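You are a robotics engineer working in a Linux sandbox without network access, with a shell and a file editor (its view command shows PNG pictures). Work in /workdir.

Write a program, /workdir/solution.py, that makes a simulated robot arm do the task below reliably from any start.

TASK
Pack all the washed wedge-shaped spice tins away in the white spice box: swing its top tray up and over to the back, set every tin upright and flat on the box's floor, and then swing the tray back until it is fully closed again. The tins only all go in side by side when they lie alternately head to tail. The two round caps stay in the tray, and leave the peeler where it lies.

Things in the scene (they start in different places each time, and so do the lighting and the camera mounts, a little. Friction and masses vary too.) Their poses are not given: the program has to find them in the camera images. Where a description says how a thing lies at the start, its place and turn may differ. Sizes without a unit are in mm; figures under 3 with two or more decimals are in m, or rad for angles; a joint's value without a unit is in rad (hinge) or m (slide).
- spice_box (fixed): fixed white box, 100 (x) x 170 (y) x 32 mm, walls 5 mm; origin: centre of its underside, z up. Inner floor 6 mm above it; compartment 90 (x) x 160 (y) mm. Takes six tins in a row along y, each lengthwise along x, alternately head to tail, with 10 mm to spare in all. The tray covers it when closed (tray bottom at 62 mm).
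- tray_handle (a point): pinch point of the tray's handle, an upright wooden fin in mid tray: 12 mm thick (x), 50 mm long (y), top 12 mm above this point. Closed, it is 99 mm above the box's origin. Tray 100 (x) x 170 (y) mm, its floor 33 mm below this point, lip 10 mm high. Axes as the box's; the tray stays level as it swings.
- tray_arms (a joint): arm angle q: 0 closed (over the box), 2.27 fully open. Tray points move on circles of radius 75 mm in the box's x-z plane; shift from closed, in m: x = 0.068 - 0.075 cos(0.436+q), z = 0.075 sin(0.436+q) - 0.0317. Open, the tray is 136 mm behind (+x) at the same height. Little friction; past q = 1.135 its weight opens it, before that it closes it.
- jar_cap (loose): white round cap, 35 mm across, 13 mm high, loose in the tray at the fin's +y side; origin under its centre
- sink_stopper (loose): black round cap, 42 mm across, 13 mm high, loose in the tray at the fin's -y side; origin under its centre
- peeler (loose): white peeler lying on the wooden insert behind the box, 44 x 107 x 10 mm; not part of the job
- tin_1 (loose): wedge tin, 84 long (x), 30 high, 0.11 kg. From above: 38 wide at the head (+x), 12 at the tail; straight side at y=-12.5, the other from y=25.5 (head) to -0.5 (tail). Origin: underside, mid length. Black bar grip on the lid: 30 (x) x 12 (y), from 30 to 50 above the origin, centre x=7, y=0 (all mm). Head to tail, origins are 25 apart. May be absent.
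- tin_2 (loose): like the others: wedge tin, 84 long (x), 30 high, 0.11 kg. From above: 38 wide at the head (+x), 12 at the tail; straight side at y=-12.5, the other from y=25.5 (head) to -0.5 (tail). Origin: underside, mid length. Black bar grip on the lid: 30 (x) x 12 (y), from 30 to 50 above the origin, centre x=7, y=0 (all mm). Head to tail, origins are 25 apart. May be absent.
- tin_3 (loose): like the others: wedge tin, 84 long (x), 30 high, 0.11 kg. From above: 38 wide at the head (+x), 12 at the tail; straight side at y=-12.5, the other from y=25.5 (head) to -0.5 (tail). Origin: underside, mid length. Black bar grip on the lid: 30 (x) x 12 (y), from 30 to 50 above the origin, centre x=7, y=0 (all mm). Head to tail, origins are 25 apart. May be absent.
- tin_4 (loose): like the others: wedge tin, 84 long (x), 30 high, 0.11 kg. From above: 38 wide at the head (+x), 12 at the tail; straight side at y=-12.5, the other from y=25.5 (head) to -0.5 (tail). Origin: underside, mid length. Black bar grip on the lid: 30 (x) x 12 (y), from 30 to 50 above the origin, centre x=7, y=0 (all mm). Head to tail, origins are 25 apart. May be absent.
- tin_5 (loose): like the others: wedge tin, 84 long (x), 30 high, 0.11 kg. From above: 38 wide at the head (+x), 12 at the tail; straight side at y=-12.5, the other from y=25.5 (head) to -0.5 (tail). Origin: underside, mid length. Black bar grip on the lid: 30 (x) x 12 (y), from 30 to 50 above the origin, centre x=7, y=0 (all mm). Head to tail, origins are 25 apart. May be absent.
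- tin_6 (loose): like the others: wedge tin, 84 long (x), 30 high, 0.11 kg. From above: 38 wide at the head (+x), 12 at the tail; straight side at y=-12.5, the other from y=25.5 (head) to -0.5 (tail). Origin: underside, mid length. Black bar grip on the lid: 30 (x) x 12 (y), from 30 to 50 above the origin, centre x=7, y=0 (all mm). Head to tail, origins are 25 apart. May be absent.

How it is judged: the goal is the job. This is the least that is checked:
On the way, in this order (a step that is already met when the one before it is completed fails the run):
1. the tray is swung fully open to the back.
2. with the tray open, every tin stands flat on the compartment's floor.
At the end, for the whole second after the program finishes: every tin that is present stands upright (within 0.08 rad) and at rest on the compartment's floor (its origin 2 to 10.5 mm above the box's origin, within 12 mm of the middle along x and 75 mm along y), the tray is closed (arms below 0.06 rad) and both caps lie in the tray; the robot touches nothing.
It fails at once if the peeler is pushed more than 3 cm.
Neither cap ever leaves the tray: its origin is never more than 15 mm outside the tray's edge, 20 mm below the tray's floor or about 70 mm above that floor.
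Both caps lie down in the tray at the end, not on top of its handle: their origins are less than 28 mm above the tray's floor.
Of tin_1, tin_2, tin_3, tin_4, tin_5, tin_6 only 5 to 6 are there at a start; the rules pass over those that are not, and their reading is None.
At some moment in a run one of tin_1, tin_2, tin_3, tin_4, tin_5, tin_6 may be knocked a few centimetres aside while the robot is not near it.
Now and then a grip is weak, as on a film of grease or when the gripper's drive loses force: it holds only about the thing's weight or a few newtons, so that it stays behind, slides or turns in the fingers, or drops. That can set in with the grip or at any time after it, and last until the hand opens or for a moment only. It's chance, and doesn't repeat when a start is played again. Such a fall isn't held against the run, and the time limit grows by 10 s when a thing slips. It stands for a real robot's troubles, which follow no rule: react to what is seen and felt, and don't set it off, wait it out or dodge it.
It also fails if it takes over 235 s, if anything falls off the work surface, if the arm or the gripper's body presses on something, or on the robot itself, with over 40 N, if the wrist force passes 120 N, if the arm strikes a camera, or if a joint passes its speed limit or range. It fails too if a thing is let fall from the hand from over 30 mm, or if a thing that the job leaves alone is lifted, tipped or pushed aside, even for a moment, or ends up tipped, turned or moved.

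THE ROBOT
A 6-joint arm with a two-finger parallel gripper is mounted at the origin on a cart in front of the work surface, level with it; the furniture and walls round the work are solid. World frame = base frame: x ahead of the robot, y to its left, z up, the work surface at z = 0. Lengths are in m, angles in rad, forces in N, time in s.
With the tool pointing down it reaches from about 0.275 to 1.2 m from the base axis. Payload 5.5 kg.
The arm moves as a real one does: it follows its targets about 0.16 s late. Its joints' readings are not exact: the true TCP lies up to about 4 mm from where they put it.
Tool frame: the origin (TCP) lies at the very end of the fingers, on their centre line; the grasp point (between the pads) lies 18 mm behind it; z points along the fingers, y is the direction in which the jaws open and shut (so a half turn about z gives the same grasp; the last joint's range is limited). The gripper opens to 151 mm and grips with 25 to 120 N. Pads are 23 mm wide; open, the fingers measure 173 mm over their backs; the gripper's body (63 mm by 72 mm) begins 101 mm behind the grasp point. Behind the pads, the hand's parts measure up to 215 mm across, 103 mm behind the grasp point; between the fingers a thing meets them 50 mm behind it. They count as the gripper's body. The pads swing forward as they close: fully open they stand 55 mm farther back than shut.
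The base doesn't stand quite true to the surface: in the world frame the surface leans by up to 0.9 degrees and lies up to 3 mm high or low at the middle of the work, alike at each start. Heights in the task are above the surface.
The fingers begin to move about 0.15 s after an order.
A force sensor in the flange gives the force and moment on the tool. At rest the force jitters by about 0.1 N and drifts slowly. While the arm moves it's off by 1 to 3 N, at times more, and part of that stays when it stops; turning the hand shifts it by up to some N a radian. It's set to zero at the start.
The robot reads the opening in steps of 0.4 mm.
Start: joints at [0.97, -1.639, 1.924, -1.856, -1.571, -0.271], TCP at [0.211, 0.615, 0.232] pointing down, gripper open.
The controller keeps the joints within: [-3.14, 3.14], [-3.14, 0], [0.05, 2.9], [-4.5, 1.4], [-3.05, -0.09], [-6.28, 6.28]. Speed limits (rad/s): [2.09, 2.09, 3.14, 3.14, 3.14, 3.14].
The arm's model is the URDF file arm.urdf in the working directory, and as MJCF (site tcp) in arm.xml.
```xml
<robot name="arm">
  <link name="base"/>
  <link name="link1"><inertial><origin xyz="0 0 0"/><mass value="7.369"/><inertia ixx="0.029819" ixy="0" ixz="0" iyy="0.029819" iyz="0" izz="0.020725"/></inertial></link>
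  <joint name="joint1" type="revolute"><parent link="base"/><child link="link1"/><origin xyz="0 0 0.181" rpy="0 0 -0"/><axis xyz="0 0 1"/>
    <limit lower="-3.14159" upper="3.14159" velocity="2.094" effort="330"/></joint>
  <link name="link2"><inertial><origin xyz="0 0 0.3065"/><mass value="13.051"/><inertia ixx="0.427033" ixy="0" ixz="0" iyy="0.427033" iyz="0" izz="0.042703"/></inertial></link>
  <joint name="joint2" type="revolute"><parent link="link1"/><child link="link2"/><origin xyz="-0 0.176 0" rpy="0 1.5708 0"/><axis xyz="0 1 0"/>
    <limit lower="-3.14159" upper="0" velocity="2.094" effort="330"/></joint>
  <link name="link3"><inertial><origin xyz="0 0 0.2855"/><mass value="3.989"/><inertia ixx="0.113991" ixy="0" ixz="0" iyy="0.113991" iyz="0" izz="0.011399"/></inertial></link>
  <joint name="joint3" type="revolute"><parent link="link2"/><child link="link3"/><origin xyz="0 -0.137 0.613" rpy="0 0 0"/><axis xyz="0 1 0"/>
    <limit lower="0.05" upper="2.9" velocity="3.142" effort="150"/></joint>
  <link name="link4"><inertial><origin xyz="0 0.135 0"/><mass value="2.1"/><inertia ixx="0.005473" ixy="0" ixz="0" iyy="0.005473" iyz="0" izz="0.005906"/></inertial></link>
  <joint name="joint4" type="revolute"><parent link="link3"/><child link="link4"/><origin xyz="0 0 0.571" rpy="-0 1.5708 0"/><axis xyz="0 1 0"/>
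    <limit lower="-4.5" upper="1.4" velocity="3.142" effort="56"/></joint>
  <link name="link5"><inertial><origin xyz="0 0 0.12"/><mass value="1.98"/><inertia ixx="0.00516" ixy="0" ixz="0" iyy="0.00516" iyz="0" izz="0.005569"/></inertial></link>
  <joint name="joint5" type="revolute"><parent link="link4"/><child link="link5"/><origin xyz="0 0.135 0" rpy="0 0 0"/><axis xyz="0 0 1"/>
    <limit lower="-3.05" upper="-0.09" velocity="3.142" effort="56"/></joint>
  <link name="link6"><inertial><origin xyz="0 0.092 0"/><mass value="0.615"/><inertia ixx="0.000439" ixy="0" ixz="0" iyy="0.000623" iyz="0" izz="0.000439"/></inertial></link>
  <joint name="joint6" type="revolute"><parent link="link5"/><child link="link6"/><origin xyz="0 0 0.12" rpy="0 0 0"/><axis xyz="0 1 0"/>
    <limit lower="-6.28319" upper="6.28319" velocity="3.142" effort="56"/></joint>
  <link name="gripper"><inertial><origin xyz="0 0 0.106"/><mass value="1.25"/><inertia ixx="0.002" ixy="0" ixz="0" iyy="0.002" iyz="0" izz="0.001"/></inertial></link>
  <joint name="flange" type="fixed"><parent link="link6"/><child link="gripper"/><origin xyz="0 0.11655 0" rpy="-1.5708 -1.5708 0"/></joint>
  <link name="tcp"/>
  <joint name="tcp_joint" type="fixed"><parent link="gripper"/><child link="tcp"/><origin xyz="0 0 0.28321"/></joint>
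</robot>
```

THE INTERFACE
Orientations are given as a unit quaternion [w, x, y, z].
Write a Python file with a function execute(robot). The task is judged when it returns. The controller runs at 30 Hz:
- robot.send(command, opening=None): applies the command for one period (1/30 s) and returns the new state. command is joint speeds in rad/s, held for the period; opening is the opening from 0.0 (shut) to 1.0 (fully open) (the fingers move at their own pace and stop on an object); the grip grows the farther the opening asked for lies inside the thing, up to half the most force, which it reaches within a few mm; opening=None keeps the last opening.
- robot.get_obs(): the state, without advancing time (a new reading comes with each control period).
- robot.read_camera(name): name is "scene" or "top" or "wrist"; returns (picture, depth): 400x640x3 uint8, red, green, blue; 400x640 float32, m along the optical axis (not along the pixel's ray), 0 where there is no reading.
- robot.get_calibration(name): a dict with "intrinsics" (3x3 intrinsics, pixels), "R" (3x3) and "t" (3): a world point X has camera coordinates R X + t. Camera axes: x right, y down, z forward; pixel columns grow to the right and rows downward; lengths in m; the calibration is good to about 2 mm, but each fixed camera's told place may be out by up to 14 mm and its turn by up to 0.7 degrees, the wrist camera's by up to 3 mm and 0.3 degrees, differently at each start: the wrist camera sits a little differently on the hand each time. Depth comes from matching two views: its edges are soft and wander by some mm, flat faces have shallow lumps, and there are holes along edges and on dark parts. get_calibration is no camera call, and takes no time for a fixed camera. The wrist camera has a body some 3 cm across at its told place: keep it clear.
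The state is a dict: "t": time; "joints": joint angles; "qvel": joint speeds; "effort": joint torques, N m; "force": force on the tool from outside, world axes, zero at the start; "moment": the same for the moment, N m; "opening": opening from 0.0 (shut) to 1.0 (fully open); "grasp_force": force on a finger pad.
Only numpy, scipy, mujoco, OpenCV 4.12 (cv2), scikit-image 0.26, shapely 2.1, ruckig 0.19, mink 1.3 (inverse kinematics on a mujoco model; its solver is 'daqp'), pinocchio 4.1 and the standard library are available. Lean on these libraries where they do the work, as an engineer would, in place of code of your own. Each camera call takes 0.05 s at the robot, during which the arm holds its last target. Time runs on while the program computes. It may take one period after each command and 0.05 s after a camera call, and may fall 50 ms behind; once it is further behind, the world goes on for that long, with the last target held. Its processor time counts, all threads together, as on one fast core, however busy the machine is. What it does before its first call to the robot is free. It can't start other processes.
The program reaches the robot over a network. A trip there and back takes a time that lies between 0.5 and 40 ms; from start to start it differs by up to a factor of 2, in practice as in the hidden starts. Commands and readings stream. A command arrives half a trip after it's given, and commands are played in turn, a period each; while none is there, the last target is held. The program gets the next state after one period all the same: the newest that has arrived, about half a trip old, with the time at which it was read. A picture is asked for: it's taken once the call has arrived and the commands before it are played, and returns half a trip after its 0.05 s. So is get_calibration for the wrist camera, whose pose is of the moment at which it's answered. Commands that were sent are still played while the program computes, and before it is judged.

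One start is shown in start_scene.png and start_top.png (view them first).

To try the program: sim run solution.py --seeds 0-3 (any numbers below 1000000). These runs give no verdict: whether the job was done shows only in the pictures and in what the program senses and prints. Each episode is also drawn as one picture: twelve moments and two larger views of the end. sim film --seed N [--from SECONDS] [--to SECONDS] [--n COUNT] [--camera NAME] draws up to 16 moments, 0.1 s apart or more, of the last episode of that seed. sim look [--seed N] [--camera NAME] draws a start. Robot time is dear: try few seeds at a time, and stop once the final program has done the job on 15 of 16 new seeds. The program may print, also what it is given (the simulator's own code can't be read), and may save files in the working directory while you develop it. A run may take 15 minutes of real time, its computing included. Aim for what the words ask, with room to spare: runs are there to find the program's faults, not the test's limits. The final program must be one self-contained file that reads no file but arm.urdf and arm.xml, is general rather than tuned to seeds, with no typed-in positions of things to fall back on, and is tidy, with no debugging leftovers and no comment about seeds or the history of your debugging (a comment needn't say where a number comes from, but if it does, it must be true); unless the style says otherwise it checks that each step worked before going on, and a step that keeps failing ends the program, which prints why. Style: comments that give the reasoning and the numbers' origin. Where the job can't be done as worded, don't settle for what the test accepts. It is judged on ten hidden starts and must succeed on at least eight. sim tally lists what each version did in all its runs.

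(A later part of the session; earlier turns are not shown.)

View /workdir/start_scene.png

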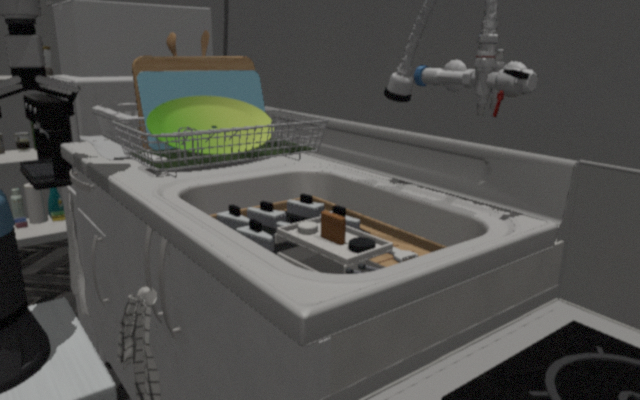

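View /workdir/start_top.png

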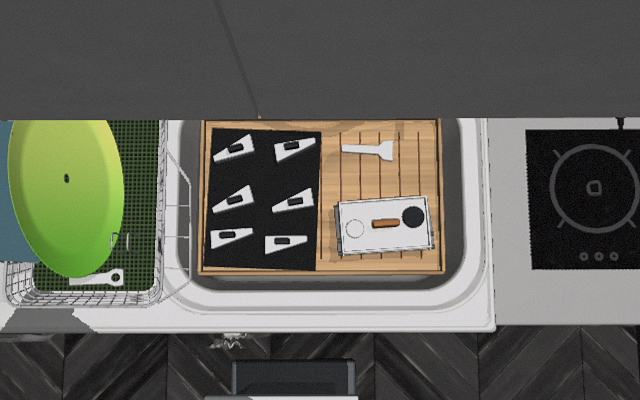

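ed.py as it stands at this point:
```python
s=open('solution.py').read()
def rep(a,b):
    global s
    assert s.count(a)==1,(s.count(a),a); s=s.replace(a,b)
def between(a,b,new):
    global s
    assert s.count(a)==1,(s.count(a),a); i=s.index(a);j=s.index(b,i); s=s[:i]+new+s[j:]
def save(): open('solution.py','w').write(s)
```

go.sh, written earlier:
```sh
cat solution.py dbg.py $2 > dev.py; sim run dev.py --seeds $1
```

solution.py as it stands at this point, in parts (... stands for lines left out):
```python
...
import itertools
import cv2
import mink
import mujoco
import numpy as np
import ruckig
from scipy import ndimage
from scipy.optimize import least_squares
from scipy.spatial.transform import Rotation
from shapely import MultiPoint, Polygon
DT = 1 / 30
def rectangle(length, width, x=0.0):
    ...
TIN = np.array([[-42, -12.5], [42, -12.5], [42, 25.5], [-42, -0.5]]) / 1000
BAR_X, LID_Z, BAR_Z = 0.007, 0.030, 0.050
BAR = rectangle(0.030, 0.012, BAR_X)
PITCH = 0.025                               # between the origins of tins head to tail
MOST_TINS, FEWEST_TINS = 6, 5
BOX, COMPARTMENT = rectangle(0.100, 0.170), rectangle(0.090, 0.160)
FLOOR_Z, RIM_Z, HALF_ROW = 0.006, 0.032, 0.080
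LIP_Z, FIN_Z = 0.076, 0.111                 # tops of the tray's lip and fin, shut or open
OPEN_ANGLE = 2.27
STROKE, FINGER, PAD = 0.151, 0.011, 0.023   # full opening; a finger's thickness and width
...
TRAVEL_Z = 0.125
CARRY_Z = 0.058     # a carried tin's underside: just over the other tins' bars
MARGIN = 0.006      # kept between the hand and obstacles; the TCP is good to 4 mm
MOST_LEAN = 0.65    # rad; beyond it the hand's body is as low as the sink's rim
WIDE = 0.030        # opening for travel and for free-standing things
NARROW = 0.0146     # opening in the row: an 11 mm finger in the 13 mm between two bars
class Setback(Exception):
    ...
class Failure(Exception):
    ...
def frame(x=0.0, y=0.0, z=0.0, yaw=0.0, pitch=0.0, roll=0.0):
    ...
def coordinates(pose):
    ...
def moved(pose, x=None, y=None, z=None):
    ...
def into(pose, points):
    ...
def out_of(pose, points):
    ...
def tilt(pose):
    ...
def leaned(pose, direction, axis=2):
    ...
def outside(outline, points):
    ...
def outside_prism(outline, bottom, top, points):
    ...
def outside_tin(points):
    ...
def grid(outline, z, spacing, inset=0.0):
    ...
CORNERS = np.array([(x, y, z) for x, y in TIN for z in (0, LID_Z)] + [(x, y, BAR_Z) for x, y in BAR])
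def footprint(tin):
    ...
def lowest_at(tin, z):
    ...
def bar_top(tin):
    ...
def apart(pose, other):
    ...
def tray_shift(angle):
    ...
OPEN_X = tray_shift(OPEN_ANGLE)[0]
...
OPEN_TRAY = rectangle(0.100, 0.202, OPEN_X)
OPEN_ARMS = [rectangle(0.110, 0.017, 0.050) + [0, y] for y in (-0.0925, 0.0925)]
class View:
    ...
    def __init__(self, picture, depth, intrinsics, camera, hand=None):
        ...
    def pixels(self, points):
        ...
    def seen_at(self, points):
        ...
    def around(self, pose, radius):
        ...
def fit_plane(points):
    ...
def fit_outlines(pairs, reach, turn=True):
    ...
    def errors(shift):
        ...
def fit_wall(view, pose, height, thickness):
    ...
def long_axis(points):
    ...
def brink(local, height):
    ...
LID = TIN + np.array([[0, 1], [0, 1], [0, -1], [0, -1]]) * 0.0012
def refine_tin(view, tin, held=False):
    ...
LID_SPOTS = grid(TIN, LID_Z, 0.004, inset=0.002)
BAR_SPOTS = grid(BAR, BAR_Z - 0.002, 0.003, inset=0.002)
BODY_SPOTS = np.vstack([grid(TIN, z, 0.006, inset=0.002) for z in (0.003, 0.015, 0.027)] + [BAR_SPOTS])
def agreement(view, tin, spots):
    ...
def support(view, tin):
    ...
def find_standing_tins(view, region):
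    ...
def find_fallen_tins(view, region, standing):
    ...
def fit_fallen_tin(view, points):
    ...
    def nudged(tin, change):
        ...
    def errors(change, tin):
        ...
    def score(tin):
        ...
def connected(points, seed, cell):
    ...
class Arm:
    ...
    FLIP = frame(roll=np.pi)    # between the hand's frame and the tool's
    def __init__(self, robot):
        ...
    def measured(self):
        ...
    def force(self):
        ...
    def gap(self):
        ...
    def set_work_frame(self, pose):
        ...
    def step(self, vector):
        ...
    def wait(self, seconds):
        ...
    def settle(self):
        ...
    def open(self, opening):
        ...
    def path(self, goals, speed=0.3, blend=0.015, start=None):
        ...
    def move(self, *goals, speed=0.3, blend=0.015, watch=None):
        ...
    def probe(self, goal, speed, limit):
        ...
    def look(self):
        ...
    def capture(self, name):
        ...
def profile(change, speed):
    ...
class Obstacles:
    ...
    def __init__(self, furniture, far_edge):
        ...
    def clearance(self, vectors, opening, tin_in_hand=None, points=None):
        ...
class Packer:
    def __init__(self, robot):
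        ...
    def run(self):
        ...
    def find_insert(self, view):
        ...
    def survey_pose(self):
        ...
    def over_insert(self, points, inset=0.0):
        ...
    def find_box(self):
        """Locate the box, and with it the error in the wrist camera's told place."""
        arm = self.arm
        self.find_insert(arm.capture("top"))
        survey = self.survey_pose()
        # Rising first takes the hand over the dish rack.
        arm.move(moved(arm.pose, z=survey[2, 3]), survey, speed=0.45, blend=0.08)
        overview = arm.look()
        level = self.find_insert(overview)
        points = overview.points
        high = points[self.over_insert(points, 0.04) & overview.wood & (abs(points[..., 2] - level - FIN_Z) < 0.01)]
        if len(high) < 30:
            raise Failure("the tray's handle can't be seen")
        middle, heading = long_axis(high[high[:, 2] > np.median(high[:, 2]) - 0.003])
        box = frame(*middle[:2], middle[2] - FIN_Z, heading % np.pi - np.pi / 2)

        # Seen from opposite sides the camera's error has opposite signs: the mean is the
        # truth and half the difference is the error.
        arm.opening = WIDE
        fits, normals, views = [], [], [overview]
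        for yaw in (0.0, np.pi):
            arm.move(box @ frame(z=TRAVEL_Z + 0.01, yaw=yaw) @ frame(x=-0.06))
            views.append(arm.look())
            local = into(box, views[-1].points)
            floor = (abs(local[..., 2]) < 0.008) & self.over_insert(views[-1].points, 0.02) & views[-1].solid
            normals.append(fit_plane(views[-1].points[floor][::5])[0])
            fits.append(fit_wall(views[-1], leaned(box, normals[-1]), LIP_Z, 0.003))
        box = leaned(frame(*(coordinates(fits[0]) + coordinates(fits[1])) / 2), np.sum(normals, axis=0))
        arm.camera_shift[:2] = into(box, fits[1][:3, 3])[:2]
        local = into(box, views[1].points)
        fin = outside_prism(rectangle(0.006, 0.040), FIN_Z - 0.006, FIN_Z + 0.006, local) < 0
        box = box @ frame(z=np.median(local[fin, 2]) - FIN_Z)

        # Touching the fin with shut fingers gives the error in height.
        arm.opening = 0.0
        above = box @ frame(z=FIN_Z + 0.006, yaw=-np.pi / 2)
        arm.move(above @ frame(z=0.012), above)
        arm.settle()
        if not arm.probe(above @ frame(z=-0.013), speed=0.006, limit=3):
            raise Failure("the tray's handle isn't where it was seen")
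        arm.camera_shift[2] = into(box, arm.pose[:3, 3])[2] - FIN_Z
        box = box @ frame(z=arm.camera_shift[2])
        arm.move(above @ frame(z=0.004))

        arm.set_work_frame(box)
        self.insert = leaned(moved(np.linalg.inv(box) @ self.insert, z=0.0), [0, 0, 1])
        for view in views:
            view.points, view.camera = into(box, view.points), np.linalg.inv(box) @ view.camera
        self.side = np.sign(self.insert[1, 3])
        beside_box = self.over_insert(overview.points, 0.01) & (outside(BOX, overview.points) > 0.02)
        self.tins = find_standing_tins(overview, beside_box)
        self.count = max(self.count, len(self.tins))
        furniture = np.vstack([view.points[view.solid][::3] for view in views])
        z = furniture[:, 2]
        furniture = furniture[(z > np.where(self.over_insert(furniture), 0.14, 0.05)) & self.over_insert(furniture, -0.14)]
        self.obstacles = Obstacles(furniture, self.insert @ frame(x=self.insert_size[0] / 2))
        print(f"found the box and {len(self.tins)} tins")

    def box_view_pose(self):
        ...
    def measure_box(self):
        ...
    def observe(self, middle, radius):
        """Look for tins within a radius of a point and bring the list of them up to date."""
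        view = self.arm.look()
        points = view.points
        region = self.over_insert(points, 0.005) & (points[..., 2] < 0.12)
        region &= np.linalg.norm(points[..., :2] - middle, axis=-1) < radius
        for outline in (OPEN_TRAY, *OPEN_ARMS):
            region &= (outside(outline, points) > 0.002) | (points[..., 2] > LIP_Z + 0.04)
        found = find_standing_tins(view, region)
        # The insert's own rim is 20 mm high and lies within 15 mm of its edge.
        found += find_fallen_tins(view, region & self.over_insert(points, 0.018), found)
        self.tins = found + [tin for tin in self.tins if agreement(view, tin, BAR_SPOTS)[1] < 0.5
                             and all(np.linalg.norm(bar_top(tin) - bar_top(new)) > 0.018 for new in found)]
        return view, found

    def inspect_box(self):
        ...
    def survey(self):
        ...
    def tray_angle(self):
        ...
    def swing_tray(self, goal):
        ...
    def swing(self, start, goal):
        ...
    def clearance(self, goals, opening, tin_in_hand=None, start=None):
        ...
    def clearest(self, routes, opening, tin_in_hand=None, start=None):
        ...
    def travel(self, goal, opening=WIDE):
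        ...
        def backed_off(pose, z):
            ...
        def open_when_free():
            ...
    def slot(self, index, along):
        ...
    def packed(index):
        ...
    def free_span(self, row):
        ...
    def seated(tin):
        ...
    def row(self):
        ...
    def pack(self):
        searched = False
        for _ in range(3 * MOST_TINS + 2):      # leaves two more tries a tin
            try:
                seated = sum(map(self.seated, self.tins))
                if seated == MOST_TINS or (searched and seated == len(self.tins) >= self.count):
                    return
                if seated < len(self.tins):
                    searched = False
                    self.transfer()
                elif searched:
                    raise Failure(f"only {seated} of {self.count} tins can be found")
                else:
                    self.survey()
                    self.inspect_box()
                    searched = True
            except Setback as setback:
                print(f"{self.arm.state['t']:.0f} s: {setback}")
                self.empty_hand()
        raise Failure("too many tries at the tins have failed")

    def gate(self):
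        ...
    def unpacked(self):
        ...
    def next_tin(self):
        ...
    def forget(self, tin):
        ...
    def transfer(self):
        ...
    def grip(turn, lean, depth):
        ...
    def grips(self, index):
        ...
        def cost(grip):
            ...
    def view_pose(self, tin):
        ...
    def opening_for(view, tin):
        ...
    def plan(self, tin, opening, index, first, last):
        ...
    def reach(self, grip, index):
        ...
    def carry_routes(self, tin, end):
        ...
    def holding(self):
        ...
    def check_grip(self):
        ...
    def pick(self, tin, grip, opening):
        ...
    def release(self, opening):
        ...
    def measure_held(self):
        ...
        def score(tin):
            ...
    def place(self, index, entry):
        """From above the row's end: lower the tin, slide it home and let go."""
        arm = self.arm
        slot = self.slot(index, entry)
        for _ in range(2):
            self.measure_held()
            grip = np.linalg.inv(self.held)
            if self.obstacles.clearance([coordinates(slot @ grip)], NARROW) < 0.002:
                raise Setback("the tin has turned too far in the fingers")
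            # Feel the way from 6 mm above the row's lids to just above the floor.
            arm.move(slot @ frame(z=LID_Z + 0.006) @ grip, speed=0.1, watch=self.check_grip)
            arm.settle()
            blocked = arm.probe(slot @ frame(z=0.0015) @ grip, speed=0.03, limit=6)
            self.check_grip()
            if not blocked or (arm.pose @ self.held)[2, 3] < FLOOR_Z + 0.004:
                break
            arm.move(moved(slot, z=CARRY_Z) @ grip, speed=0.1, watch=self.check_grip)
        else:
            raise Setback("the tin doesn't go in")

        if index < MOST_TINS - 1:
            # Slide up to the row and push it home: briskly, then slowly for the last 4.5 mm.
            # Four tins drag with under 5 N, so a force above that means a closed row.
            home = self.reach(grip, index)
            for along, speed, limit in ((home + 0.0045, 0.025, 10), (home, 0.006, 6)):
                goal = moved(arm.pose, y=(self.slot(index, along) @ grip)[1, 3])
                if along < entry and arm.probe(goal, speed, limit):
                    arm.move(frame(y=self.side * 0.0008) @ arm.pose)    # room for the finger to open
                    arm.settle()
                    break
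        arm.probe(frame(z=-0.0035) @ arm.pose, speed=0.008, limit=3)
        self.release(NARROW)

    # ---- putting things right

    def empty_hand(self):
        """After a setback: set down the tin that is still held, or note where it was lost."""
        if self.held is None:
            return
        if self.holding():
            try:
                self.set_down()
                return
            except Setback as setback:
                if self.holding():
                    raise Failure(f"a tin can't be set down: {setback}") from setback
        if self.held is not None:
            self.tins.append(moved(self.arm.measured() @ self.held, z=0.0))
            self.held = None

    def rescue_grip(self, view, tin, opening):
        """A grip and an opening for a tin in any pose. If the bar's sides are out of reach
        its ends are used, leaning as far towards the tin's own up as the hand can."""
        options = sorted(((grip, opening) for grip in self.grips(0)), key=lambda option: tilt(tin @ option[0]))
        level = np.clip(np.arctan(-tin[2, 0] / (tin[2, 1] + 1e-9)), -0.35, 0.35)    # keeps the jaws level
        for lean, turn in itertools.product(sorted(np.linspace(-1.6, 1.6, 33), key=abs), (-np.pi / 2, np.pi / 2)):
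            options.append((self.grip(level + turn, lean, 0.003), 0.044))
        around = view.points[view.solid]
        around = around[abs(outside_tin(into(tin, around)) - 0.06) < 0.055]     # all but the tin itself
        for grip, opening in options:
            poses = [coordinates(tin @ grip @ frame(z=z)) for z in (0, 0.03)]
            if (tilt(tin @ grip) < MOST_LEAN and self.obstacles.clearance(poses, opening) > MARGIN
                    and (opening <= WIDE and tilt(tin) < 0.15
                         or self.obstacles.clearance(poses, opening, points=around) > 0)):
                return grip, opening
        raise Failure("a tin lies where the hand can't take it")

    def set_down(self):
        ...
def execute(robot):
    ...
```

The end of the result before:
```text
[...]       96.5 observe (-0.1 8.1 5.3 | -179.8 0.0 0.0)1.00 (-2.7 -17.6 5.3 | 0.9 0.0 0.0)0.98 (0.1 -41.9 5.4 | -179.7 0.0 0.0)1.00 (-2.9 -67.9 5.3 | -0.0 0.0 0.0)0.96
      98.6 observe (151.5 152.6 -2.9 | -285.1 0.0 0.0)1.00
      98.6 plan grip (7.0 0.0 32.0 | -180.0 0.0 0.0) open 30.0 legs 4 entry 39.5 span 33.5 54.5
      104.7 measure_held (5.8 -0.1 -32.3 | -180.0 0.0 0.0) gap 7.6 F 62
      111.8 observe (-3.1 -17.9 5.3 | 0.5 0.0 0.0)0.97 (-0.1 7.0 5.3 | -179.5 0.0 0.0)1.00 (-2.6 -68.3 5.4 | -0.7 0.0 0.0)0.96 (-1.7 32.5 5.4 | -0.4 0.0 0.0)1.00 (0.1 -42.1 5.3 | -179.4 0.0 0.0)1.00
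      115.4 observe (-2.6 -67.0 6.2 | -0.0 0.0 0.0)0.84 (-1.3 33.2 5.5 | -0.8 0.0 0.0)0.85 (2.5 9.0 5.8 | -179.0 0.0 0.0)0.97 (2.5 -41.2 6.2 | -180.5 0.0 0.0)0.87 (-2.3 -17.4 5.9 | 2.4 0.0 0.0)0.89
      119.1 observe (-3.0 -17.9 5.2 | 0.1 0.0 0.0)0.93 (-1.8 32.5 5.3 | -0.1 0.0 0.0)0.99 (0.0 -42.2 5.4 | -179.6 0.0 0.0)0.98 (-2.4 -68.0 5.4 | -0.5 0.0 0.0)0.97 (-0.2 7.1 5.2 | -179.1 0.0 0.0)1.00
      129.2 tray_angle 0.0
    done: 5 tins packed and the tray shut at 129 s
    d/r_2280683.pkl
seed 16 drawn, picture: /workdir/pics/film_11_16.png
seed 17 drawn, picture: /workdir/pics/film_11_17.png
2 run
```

```bash
cd /workdir; python3 - <<'E'
from ed import *
rep('''        self.tins = found + [tin for tin in self.tins if agreement(view, tin, BAR_SPOTS)[1] < 0.5
                             and all(np.linalg.norm(bar_top(tin) - bar_top(new)) > 0.018 for new in found)]
        return view, found
''','''
        def stale(tin):
            top = bar_top(tin)
            nothing_there = (view.seen_at(out_of(tin, BAR_SPOTS))[:, 2] < 0.012).all() and top[2] > 0.04
            return nothing_there or any(np.linalg.norm(top - bar_top(new)) < 0.018 for new in found)

        self.tins = found + [tin for tin in self.tins if not stale(tin)]
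        return view, found
''')
rep('''            local = into(box, views[-1].points)
            floor = (abs(local[..., 2]) < 0.008) & self.over_insert(views[-1].points, 0.02) & views[-1].solid
            normals.append(fit_plane(views[-1].points[floor][::5])[0])
            fits.append(fit_wall(views[-1], leaned(box, normals[-1]), LIP_Z, 0.003))''','''            view = views[-1]
            # Bare wood only: the mat's thickness would tilt the plane.
            floor = view.wood & (abs(into(box, view.points)[..., 2]) < 0.008) & self.over_insert(view.points, 0.02)
            normals.append(fit_plane(view.points[floor][::3])[0])
            fits.append(fit_wall(view, leaned(box, normals[-1]), LIP_Z, 0.003))''')
rep('''            # Feel the way from 6 mm above the row's lids to just above the floor.
            arm.move(slot @ frame(z=LID_Z + 0.006) @ grip, speed=0.1, watch=self.check_grip)
''','''            # Line up, then feel the way down to just above the floor.
            arm.move(moved(slot, z=CARRY_Z) @ grip, speed=0.1, watch=self.check_grip)
''')
between('''    def empty_hand(self):''','''    def rescue_grip''','''    def empty_hand(self):
        """After a setback: set down the tin that is still held, or note where it was lost."""
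        if self.holding() and self.held is not None:
            try:
                self.set_down()
            except Setback as setback:
                if self.holding() and self.held is not None:
                    raise Failure(f"a tin can't be set down: {setback}") from setback
        if self.held is not None:
            self.tins.append(moved(self.arm.measured() @ self.held, z=0.0))
            self.held = None

''')
rep('''        searched = False
        for _ in range(3 * MOST_TINS + 2):      # leaves two more tries a tin
            try:
''','''        searched = upset = False
        for _ in range(3 * MOST_TINS + 2):      # leaves two more tries a tin
            try:
                if upset:       # whatever went wrong with a tin in the hand may have changed the row
                    self.inspect_box()
                    upset = False
''')
rep('''                self.empty_hand()
        raise''','''                upset |= self.held is not None
                self.empty_hand()
        raise''')
save()
E
cat > drop.py <<'E'

# development only: let go of tins on purpose at awkward places
DROPS=[('wall',.083),('box',.02),('gate',.12),('wall',.092),('wall',.075)]
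_cg=Packer.check_grip
_tr=Packer.transfer
_n=[0]
def _drop(s):
    if DROPS and s.held is not None and abs(s.held[2,2]-1)<.15 and not getattr(s,'rescuing',0):
        T=s.arm.measured()@s.held
        if s.side*T[1,3]<DROPS[0][1]+.035 and s.side*T[1,3]>DROPS[0][1]+.02 and T[2,3]>.05:
            print('  DROP',DROPS.pop(0),'%.1f'%s.arm.state['t']); s.arm.opening=.014; s._k=7
    if getattr(s,'_k',0)>0:
        s._k-=1
        if s._k==0: s.arm.opening=0.
    _cg(s)
Packer.check_grip=_drop
_sd=Packer.set_down
def _sd2(s):
    s.rescuing=1
    try: _sd(s)
    finally: s.rescuing=0
Packer.set_down=_sd2
E
bash go.sh 16 > o1.txt; bash go.sh 5-6 drop.py > o2.txt; cut -c1-260 o1.txt o2.txt
```

```text
seed 16: ran (140.85 s, 3.24 s of it while the program computed)
  peaks (forces smoothed over 0.04 s; joint_speed as a share of its limit): {'wrist_N': 13.71, 'joint_speed': 0.82}
  printed:
    found the box and 6 tins
      16.1 find_box ('(491.7 -190.2 86.7 | 2.3 0.4 0.5)', array([ 1.6514,  0.7024, -2.6174]), '(68.8 101.1 0.0 | -2.2 0.0 0.0)', array([0.3177, 0.4897]), ['(59.3 269.9 3.1 | -276.4 0.0 0.0)', '(170.3 161.2 3.2 | -263.9 0.0 0.0)', '(-31.1 285.2 3.0 | -83.4 0.0 
      24.8 tray_angle 2.27
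      26.8 measure_box (491.0 -190.6 86.7 | 2.2 0.4 0.5)
      28.9 observe (-20.2 174.2 -0.3 | -110.7 0.0 0.0)1.00 (65.2 177.9 -0.3 | -86.1 0.0 0.0)0.99
      28.9 plan grip (7.0 0.0 32.0 | -180.0 0.0 0.0) open 30.0 legs 3 entry -61.5 span -67.5 54.5
      35.3 measure_held (5.7 -0.2 -33.6 | -180.0 0.0 0.0) gap 7.6 F 62
      42.7 observe (-2.1 -67.0 5.5 | 0.4 0.0 0.0)0.99
      44.7 observe (66.2 178.1 -1.7 | -85.8 0.0 0.0)0.98
      44.7 plan grip (7.0 0.0 32.0 | 0.0 0.0 0.0) open 30.0 legs 3 entry -34.5 span -40.5 67.5
      50.7 measure_held (-5.5 -0.4 -32.9 | 0.0 0.0 0.0) gap 7.6 F 61
      58.1 observe (-2.7 -67.2 5.5 | 0.3 0.0 0.0)0.91 (0.5 -41.7 5.6 | -179.4 0.0 0.0)1.00
      60.3 observe (-27.8 288.0 -1.8 | -82.6 0.0 0.0)0.99 (63.2 272.5 -2.0 | -275.3 0.0 0.0)0.98
      60.3 plan grip (7.0 0.0 32.0 | -180.0 0.0 0.0) open 30.0 legs 3 entry -10.0 span -16.0 54.5
    64 s: the tin slipped out of the fingers
      66.0 observe (-2.6 -67.3 5.5 | 0.3 0.0 0.0)0.98 (0.3 -41.8 5.5 | -179.3 0.0 0.0)1.00
      68.1 observe (64.1 268.9 -2.0 | -275.4 0.0 0.0)0.96
      68.1 plan grip (7.0 0.0 32.0 | -180.0 0.0 0.0) open 30.0 legs 3 entry -10.0 span -16.0 54.5
      77.0 measure_held (4.9 -0.3 -33.0 | -180.0 0.0 0.0) gap 7.9 F 57
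      84.4 observe (0.1 -41.5 5.5 | -179.2 0.0 0.0)0.99 (-2.5 -17.7 5.7 | 0.2 0.0 0.0)0.98 (-2.6 -67.9 5.4 | 0.6 0.0 0.0)0.96
      86.3 observe (-29.9 287.9 -1.2 | -82.7 0.0 0.0)0.98
      86.3 plan grip (7.0 0.0 32.0 | 0.0 0.0 0.0) open 30.0 legs 3 entry 14.5 span 8.5 67.5
      93.1 measure_held (-7.0 -0.0 -33.2 | 0.0 0.0 0.0) gap 7.6 F 61
      100.4 observe (0.5 7.7 5.5 | -179.6 0.0 0.0)1.00 (-2.4 -67.7 5.5 | 0.3 0.0 0.0)0.96 (-2.7 -17.7 5.7 | 0.7 0.0 0.0)0.98 (0.5 -41.9 5.6 | -180.0 0.0 0.0)1.00
      102.5 observe (172.8 165.0 -2.2 | -264.7 0.0 0.0)1.00
      102.5 plan grip (7.0 0.0 32.0 | -180.0 0.0 0.0) open 30.0 legs 3 entry 39.0 span 33.0 54.5
      108.3 measure_held (6.5 -0.4 -33.1 | -180.0 0.0 0.0) gap 7.6 F 62
      115.7 observe (-2.5 -18.0 5.6 | 1.0 0.0 0.0)0.99 (-2.2 32.5 5.7 | -0.6 0.0 0.0)0.99 (-2.4 -68.0 5.5 | 0.3 0.0 0.0)0.97 (0.2 -41.8 5.5 | -178.8 0.0 0.0)0.98 (0.5 7.0 5.5 | -179.4 0.0 0.0)1.00
      117.8 observe (159.5 281.1 -2.3 | -259.2 0.0 0.0)1.00
      117.8 plan grip (7.0 0.0 32.0 | 0.0 0.0 0.0) open 30.0 legs 3 entry 63.2 span 59.0 67.5
      123.7 measure_held (-6.7 -0.2 -36.6 | 0.0 0.0 0.0) gap 6.4 F 66
      129.4 observe (0.3 6.9 5.5 | -179.6 0.0 0.0)1.00 (-2.7 -17.9 5.7 | 0.5 0.0 0.0)0.97 (0.3 -41.9 5.6 | -178.9 0.0 0.0)0.99 (-1.7 32.5 5.6 | 0.5 0.0 0.0)1.00 (-3.0 -67.8 5.5 | 0.3 0.0 0.0)0.97 (0.0 62.3 5.7 | -180.3 0.0 0.0)0.99
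      139.4 tray_angle 0.0
    done: 6 tins packed and the tray shut at 139 s
    d/r_2286118.pkl
    weak [[64.0, 20.4], [64.1, 12.2], [64.1, 0.0], [64.4, 0.0], [64.4, 0.0], [121.7, 14.3], [121.7, 8.9], [121.8, 8.4]]
seed 16 drawn, picture: /workdir/pics/film_12_16.png
1 run
seed 5: ran (176.72 s, 4.41 s of it while the program computed)
  peaks (forces smoothed over 0.04 s; joint_speed as a share of its limit): {'wrist_N': 12.47, 'joint_speed': 0.82}
  printed:
    found the box and 5 tins
      15.2 find_box ('(498.8 52.3 87.7 | -5.7 0.6 0.4)', array([-2.0611,  1.3668,  1.3481]), '(76.2 -134.0 0.0 | 5.7 0.0 0.0)', array([0.318 , 0.4894]), ['(182.9 -151.4 2.1 | -101.4 0.0 0.0)', '(156.2 -271.7 2.2 | -264.0 0.0 0.0)', '(79.3 -268.4 1.7 | -245.7 0
      24.0 tray_angle 2.27
      26.0 measure_box (498.3 52.2 87.7 | -5.4 0.6 0.5)
      28.1 observe (-16.7 -174.7 0.7 | -73.0 0.0 0.0)0.97
      28.1 plan grip (7.0 0.0 32.0 | 0.0 0.0 0.0) open 30.0 legs 3 entry -34.0 span -67.5 54.5
      DROP ('wall', 0.083) 33.2
      DROP ('box', 0.02) 33.6
    34 s: the tin slipped out of the fingers
      34.7 observe (-5.3 -47.2 18.8 | -194.0 0.2 91.3)1.00
      35.4 observe (-1.5 -47.2 17.7 | -187.9 -0.2 90.0)1.00
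      35.4 rescue_grip ('(7.0 -3.0 43.3 | -270.2 80.2 0.0)', 0.044, 'hand', '(-2.5 -3.4 14.8 | -97.9 -9.8 -0.0)')
      45.6 set_down ('(8.1 -140.9 12.5 | -0.2 -0.2 80.2)', 'hand', '(14.9 -184.2 41.0 | -270.2 0.0 0.0)')
      49.5 observe (13.1 -139.5 14.1 | -6.9 -0.4 90.9)1.00
      49.5 rescue_grip ('(7.0 -2.5 41.7 | -90.4 -57.3 0.0)', 0.044, 'hand', '(15.1 -181.7 11.0 | -96.9 33.6 0.0)')
      59.0 set_down ('(9.8 -159.2 3.4 | -0.0 -0.1 20.1)', 'hand', '(16.8 -161.4 60.8 | -90.4 -37.2 0.0)')
      61.1 observe (6.9 -160.9 1.0 | 1.9 0.0 0.0)0.99
      61.1 plan grip (7.0 0.0 32.0 | 0.0 0.0 0.0) open 30.0 legs 3 entry -34.0 span -67.5 54.5
      DROP ('gate', 0.12) 65.1
    66 s: the tin slipped out of the fingers
      67.6 observe 
      69.9 observe (2.5 -139.9 0.6 | -48.0 0.0 0.0)0.97
      69.9 plan grip (7.0 0.0 32.0 | 0.0 0.0 0.0) open 30.0 legs 3 entry -34.0 span -67.5 54.5
      DROP ('wall', 0.092) 75.2
      DROP ('wall', 0.075) 75.4
    76 s: the tin slipped out of the fingers
      76.8 observe (-7.6 -80.4 31.8 | -177.6 0.0 0.0)1.00
      78.2 observe (-6.8 -81.0 32.1 | -177.7 0.0 0.0)0.97
      78.2 plan grip (7.0 0.0 32.0 | 0.0 0.0 0.0) open 30.0 legs 2 entry -34.0 span -67.5 54.5
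      82.6 measure_held (-6.1 -0.2 -32.6 | 0.0 0.0 0.0) gap 7.6 F 61
      90.5 observe (-0.2 35.8 5.7 | -180.1 0.0 0.0)0.98
      92.6 observe (9.2 -309.4 1.5 | -90.9 0.0 0.0)1.00 (73.9 -269.4 1.8 | -246.6 0.0 0.0)1.00
    93 s: a tin has moved
      95.9 observe (152.2 -272.2 1.0 | -263.4 0.0 0.0)0.99 (9.6 -308.8 0.8 | -90.5 0.0 0.0)0.97 (74.3 -268.6 0.8 | -246.7 0.0 0.0)1.00
      95.9 plan grip (7.0 0.0 32.0 | -180.0 0.0 0.0) open 30.0 legs 3 entry -4.3 span -10.3 67.5
      102.1 measure_held (6.3 -0.5 -32.8 | -180.0 0.0 0.0) gap 7.6 F 61
      111.9 observe (-1.6 38.2 5.7 | -0.2 0.0 0.0)1.00 (-1.6 61.3 5.8 | -180.2 0.0 0.0)0.93
      113.9 observe (8.8 -309.9 1.1 | -90.6 0.0 0.0)0.97
      113.9 plan grip (7.0 0.0 32.0 | 0.0 0.0 0.0) open 30.0 legs 3 entry -6.7 span -12.7 54.5
      119.9 measure_held (-5.7 -0.4 -32.8 | 0.0 0.0 0.0) gap 7.6 F 61
      127.0 observe (0.4 18.6 5.9 | -179.6 0.0 0.0)0.99 (-2.0 43.2 5.8 | -0.5 0.0 0.0)0.98 (-1.2 67.1 5.9 | -180.3 0.0 0.0)0.97
      129.2 observe (180.0 -152.1 0.4 | -101.1 0.0 0.0)1.00
      129.2 plan grip (7.0 0.0 32.0 | -180.0 0.0 0.0) open 30.0 legs 3 entry 13.5 span 7.5 67.5
      135.1 measure_held (5.1 -0.5 -33.3 | -180.0 0.0 0.0) gap 7.6 F 62
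      142.2 observe (-2.1 43.1 5.7 | -0.3 0.0 0.0)0.95 (0.9 18.5 5.8 | -180.0 0.0 0.0)0.99 (-1.5 67.3 5.9 | -180.0 0.0 0.0)1.00 (-1.5 -5.9 5.7 | -0.1 0.0 0.0)1.00
      144.5 observe (152.7 -272.3 0.7 | -263.6 0.0 0.0)0.97
      144.5 plan grip (7.0 0.0 32.0 | 0.0 0.0 0.0) open 30.0 legs 3 entry 38.5 span 32.5 54.5
      150.4 measure_held (-6.3 -0.2 -33.1 | 0.0 0.0 0.0) gap 7.6 F 61
      157.4 observe (-0.7 -6.3 5.8 | 0.3 0.0 0.0)1.00 (-2.1 43.1 5.8 | -0.6 0.0 0.0)0.97 (-1.3 67.3 5.9 | -180.2 0.0 0.0)1.00 (0.2 -30.7 5.9 | -179.7 0.0 0.0)0.99 (0.9 18.4 5.8 | -180.2 0.0 0.0)0.99
      161.2 observe (1.1 67.4 7.9 | -180.0 0.0 0.0)0.90 (3.5 -31.2 7.7 | -179.6 0.0 0.0)0.95 (-1.3 41.0 8.0 | 3.2 0.0 0.0)0.84 (3.1 18.8 7.9 | -176.9 -0.3 -2.9)0.81 (-0.3 -7.2 7.9 | -0.2 0.0 0.0)0.94
      165.0 observe (-2.2 43.1 5.7 | -0.3 0.0 0.0)0.86 (0.7 18.6 5.8 | -179.9 0.0 0.0)1.00 (-1.5 67.2 5.8 | -180.3 0.0 0.0)1.00 (-0.8 -6.5 5.7 | 0.4 0.0 0.0)1.00 (0.5 -30.7 5.8 | -179.7 0.0 0.0)0.99
      175.1 tray_angle 0.0
    done: 5 tins packed and the tray shut at 175 s
    d/r_2289693.pkl
    weak [[33.4, 42.3], [33.6, 0.0], [33.8, 0.0], [65.3, 42.8], [65.5, 0.0], [65.8, 0.0], [75.4, 42.5], [75.7, 0.0], [76.1, 0.0], [80.8, 0.4]]
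seed 6: ran (197.61 s, 6.06 s of it while the program computed)
  peaks (forces smoothed over 0.04 s; joint_speed as a share of its limit): {'wrist_N': 14.41, 'joint_speed': 0.82}
  printed:
    found the box and 5 tins
      15.8 find_box ('(481.5 28.5 87.9 | -2.5 0.6 0.5)', array([ 0.3788,  0.8405, -1.6645]), '(83.6 -111.0 0.0 | 2.5 0.0 0.0)', array([0.3231, 0.4921]), ['(189.6 -155.2 2.9 | -105.8 0.0 0.0)', '(-4.1 -172.4 2.3 | -276.0 0.0 0.0)', '(199.0 -272.0 2.7 | -257.3 0
      24.6 tray_angle 2.27
      26.6 measure_box (480.9 28.3 87.9 | -2.4 0.6 0.5)
      28.7 observe (-3.0 -170.9 0.6 | -273.2 0.0 0.0)0.99
      28.7 plan grip (7.0 0.0 32.0 | 0.0 0.0 0.0) open 30.0 legs 3 entry -58.0 span -67.5 54.5
      DROP ('wall', 0.083) 33.6
      DROP ('box', 0.02) 33.9
    34 s: the tin slipped out of the fingers
      35.1 observe (-3.0 -52.7 17.8 | -189.3 -0.3 90.1)1.00
      35.8 observe (-1.2 -52.1 17.5 | -185.8 -0.0 89.5)1.00
      35.8 rescue_grip ('(7.0 -2.9 43.1 | -270.0 74.5 0.0)', 0.044, 'hand', '(-3.8 -8.5 15.0 | -95.8 -15.1 -0.0)')
      46.1 set_down ('(-0.5 -152.1 12.0 | -0.0 -0.0 74.5)', 'hand', '(6.4 -194.3 44.8 | -270.0 0.0 0.0)')
      50.0 observe (-0.2 -150.2 12.3 | 2.4 -0.0 89.1)1.00
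      50.0 rescue_grip ('(7.0 -2.5 41.7 | -90.0 -57.3 0.0)', 0.044, 'hand', '(8.6 -191.5 10.5 | -87.6 31.8 0.0)')
      59.8 set_down ('(0.2 -170.6 1.6 | -0.0 -0.0 20.1)', 'hand', '(7.2 -172.7 59.0 | -90.0 -37.2 0.0)')
      62.0 observe (0.4 -168.0 0.8 | 1.1 0.0 0.0)0.97
      62.0 plan grip (7.0 0.0 32.0 | 0.0 0.0 0.0) open 30.0 legs 3 entry -58.0 span -67.5 54.5
      DROP ('gate', 0.12) 66.3
    67 s: the tin slipped out of the fingers
      68.5 observe 
      70.5 observe (-3.6 -143.9 -0.0 | -73.2 0.0 0.0)0.99
      70.5 plan grip (7.0 0.0 32.0 | 0.0 0.0 0.0) open 30.0 legs 3 entry -58.0 span -67.5 54.5
      DROP ('wall', 0.092) 75.7
      DROP ('wall', 0.075) 75.8
    76 s: the tin slipped out of the fingers
      77.2 observe 
      79.6 observe (-4.2 -277.2 0.6 | -84.4 0.0 0.0)0.97
      79.6 plan grip (7.0 0.0 32.0 | 0.0 0.0 0.0) open 30.0 legs 3 entry -58.0 span -67.5 54.5
      85.9 measure_held (-5.9 -0.9 -32.4 | 0.0 0.0 0.0) gap 7.6 F 61
      92.5 observe (-0.3 59.2 5.3 | -180.0 0.0 0.0)0.99 (-13.3 -126.1 13.5 | -143.7 -16.3 -91.5)0.32
      96.0 observe (-7.4 -120.3 11.9 | -148.3 -16.7 -88.4)1.00
      96.0 rescue_grip ('(6.3 2.3 41.0 | -73.3 51.6 0.0)', 0.044, 'hand', '(8.7 -158.6 12.7 | -237.9 -36.9 -0.0)')
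      107.5 set_down ('(-0.6 -152.0 3.0 | -179.5 -4.1 -13.7)', 'hand', '(-8.2 -150.0 61.7 | -253.3 37.2 -0.0)')
      111.2 observe (-1.3 -151.3 0.6 | -180.1 0.0 0.0)1.00
      111.2 plan grip (7.0 0.0 32.0 | -180.0 0.0 0.0) open 30.0 legs 3 entry -28.2 span -34.2 67.5
      118.1 measure_held (5.1 -1.0 -32.9 | -180.0 0.0 0.0) gap 7.6 F 61
      125.5 observe (-2.0 42.8 5.4 | 0.4 0.0 0.0)0.99 (-0.1 67.4 5.3 | -179.5 0.0 0.0)0.97
      127.5 observe (189.6 -156.0 -0.3 | -105.7 0.0 0.0)0.98
      127.5 plan grip (7.0 0.0 32.0 | 0.0 0.0 0.0) open 30.0 legs 3 entry -11.5 span -17.5 54.5
      133.7 measure_held (-5.3 -0.8 -38.3 | 0.0 0.0 0.0) gap 6.1 F 66
      140.9 observe (-3.0 42.2 5.5 | 0.0 0.0 0.0)0.90 (0.7 18.5 5.5 | -179.9 0.0 0.0)0.97 (-0.0 67.4 5.3 | -179.5 0.0 0.0)0.98
      143.2 observe (197.6 -273.0 -0.1 | -258.5 0.0 0.0)1.00
      143.2 plan grip (7.0 0.0 32.0 | -180.0 0.0 0.0) open 30.0 legs 3 entry 13.5 span 7.5 67.5
      149.3 measure_held (6.1 -1.0 -32.4 | -180.0 0.0 0.0) gap 7.6 F 61
      156.2 observe (0.6 18.0 5.4 | -179.5 0.0 0.0)0.99 (-2.0 -7.1 5.5 | 0.3 0.0 0.0)0.99 (-0.2 67.6 5.3 | -179.4 0.0 0.0)0.97 (-2.7 42.5 5.4 | 0.2 0.0 0.0)0.96
      159.8 observe (0.8 68.1 6.7 | -180.7 0.0 0.0)0.93 (-2.6 -7.1 7.1 | 0.6 0.0 0.0)0.80 (-2.8 43.0 6.9 | 2.1 0.0 0.0)0.94 (2.6 18.5 6.8 | -180.6 0.0 0.0)0.94 (119.8 -210.5 1.1 | -110.9 0.0 0.0)0.91
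      163.6 observe (-2.4 42.7 5.3 | -0.2 0.0 0.0)0.92 (-0.3 67.7 5.2 | -179.8 0.0 0.0)0.98 (0.6 18.0 5.4 | -179.2 0.0 0.0)1.00 (-1.9 -7.0 5.4 | 0.2 0.0 0.0)0.98
      165.6 observe (118.6 -213.0 -0.3 | -111.6 0.0 0.0)0.97
      165.6 plan grip (7.0 0.0 32.0 | 0.0 0.0 0.0) open 30.0 legs 3 entry 38.5 span 32.5 54.5
      171.2 measure_held (-5.7 -0.8 -32.2 | 0.0 0.0 0.0) gap 7.6 F 61
      178.7 observe (0.4 -31.5 5.6 | -179.6 0.0 0.0)0.99 (-2.1 42.6 5.5 | 0.6 0.0 0.0)0.99 (-0.1 67.6 5.2 | -179.5 0.0 0.0)0.98 (-1.6 -7.3 5.5 | 0.8 0.0 0.0)0.95 (0.8 18.0 5.3 | -179.8 0.0 0.0)1.00
      182.4 observe (2.8 -31.2 6.8 | -179.8 0.0 0.0)0.89 (0.4 68.2 6.9 | -181.1 0.0 0.0)0.95 (-3.0 42.8 6.9 | 2.2 0.0 0.0)0.94 (2.9 18.2 6.9 | -180.9 0.0 0.0)0.85 (-2.5 -7.4 6.8 | -0.1 0.0 0.0)0.83
      186.1 observe (0.5 -31.6 5.5 | -179.7 0.0 0.0)1.00 (0.8 17.8 5.4 | -179.6 0.0 0.0)1.00 (-0.3 67.6 5.1 | -179.4 0.0 0.0)1.00 (-2.8 -7.4 5.4 | 0.3 0.0 0.0)0.90 (-2.4 42.6 5.4 | -0.3 0.0 0.0)0.99
      196.2 tray_angle 0.0
    done: 5 tins packed and the tray shut at 196 s
    d/r_2290282.pkl
    weak [[33.8, 42.2], [34.0, 0.0], [34.1, 0.0], [66.5, 42.3], [66.7, 0.0], [67.0, 0.0], [75.8, 41.7], [76.2, 0.0], [76.5, 0.0], [132.4, 14.8], [132.4, 7.4]]
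seed 5 drawn, picture: /workdir/pics/film_14_5.png
seed 6 drawn, picture: /workdir/pics/film_14_6.png
2 run
```

```bash
cd /workdir; sim film --seed 6 --from 46 --to 62 --n 12 --camera scene; sim film --seed 6 --from 96 --to 109 --n 8 --camera top
```

```text
picture: /workdir/pics/part_0_6.png
picture: /workdir/pics/part_1_6.png
```

View /workdir/pics/part_0_6.png

View /workdir/pics/part_1_6.png

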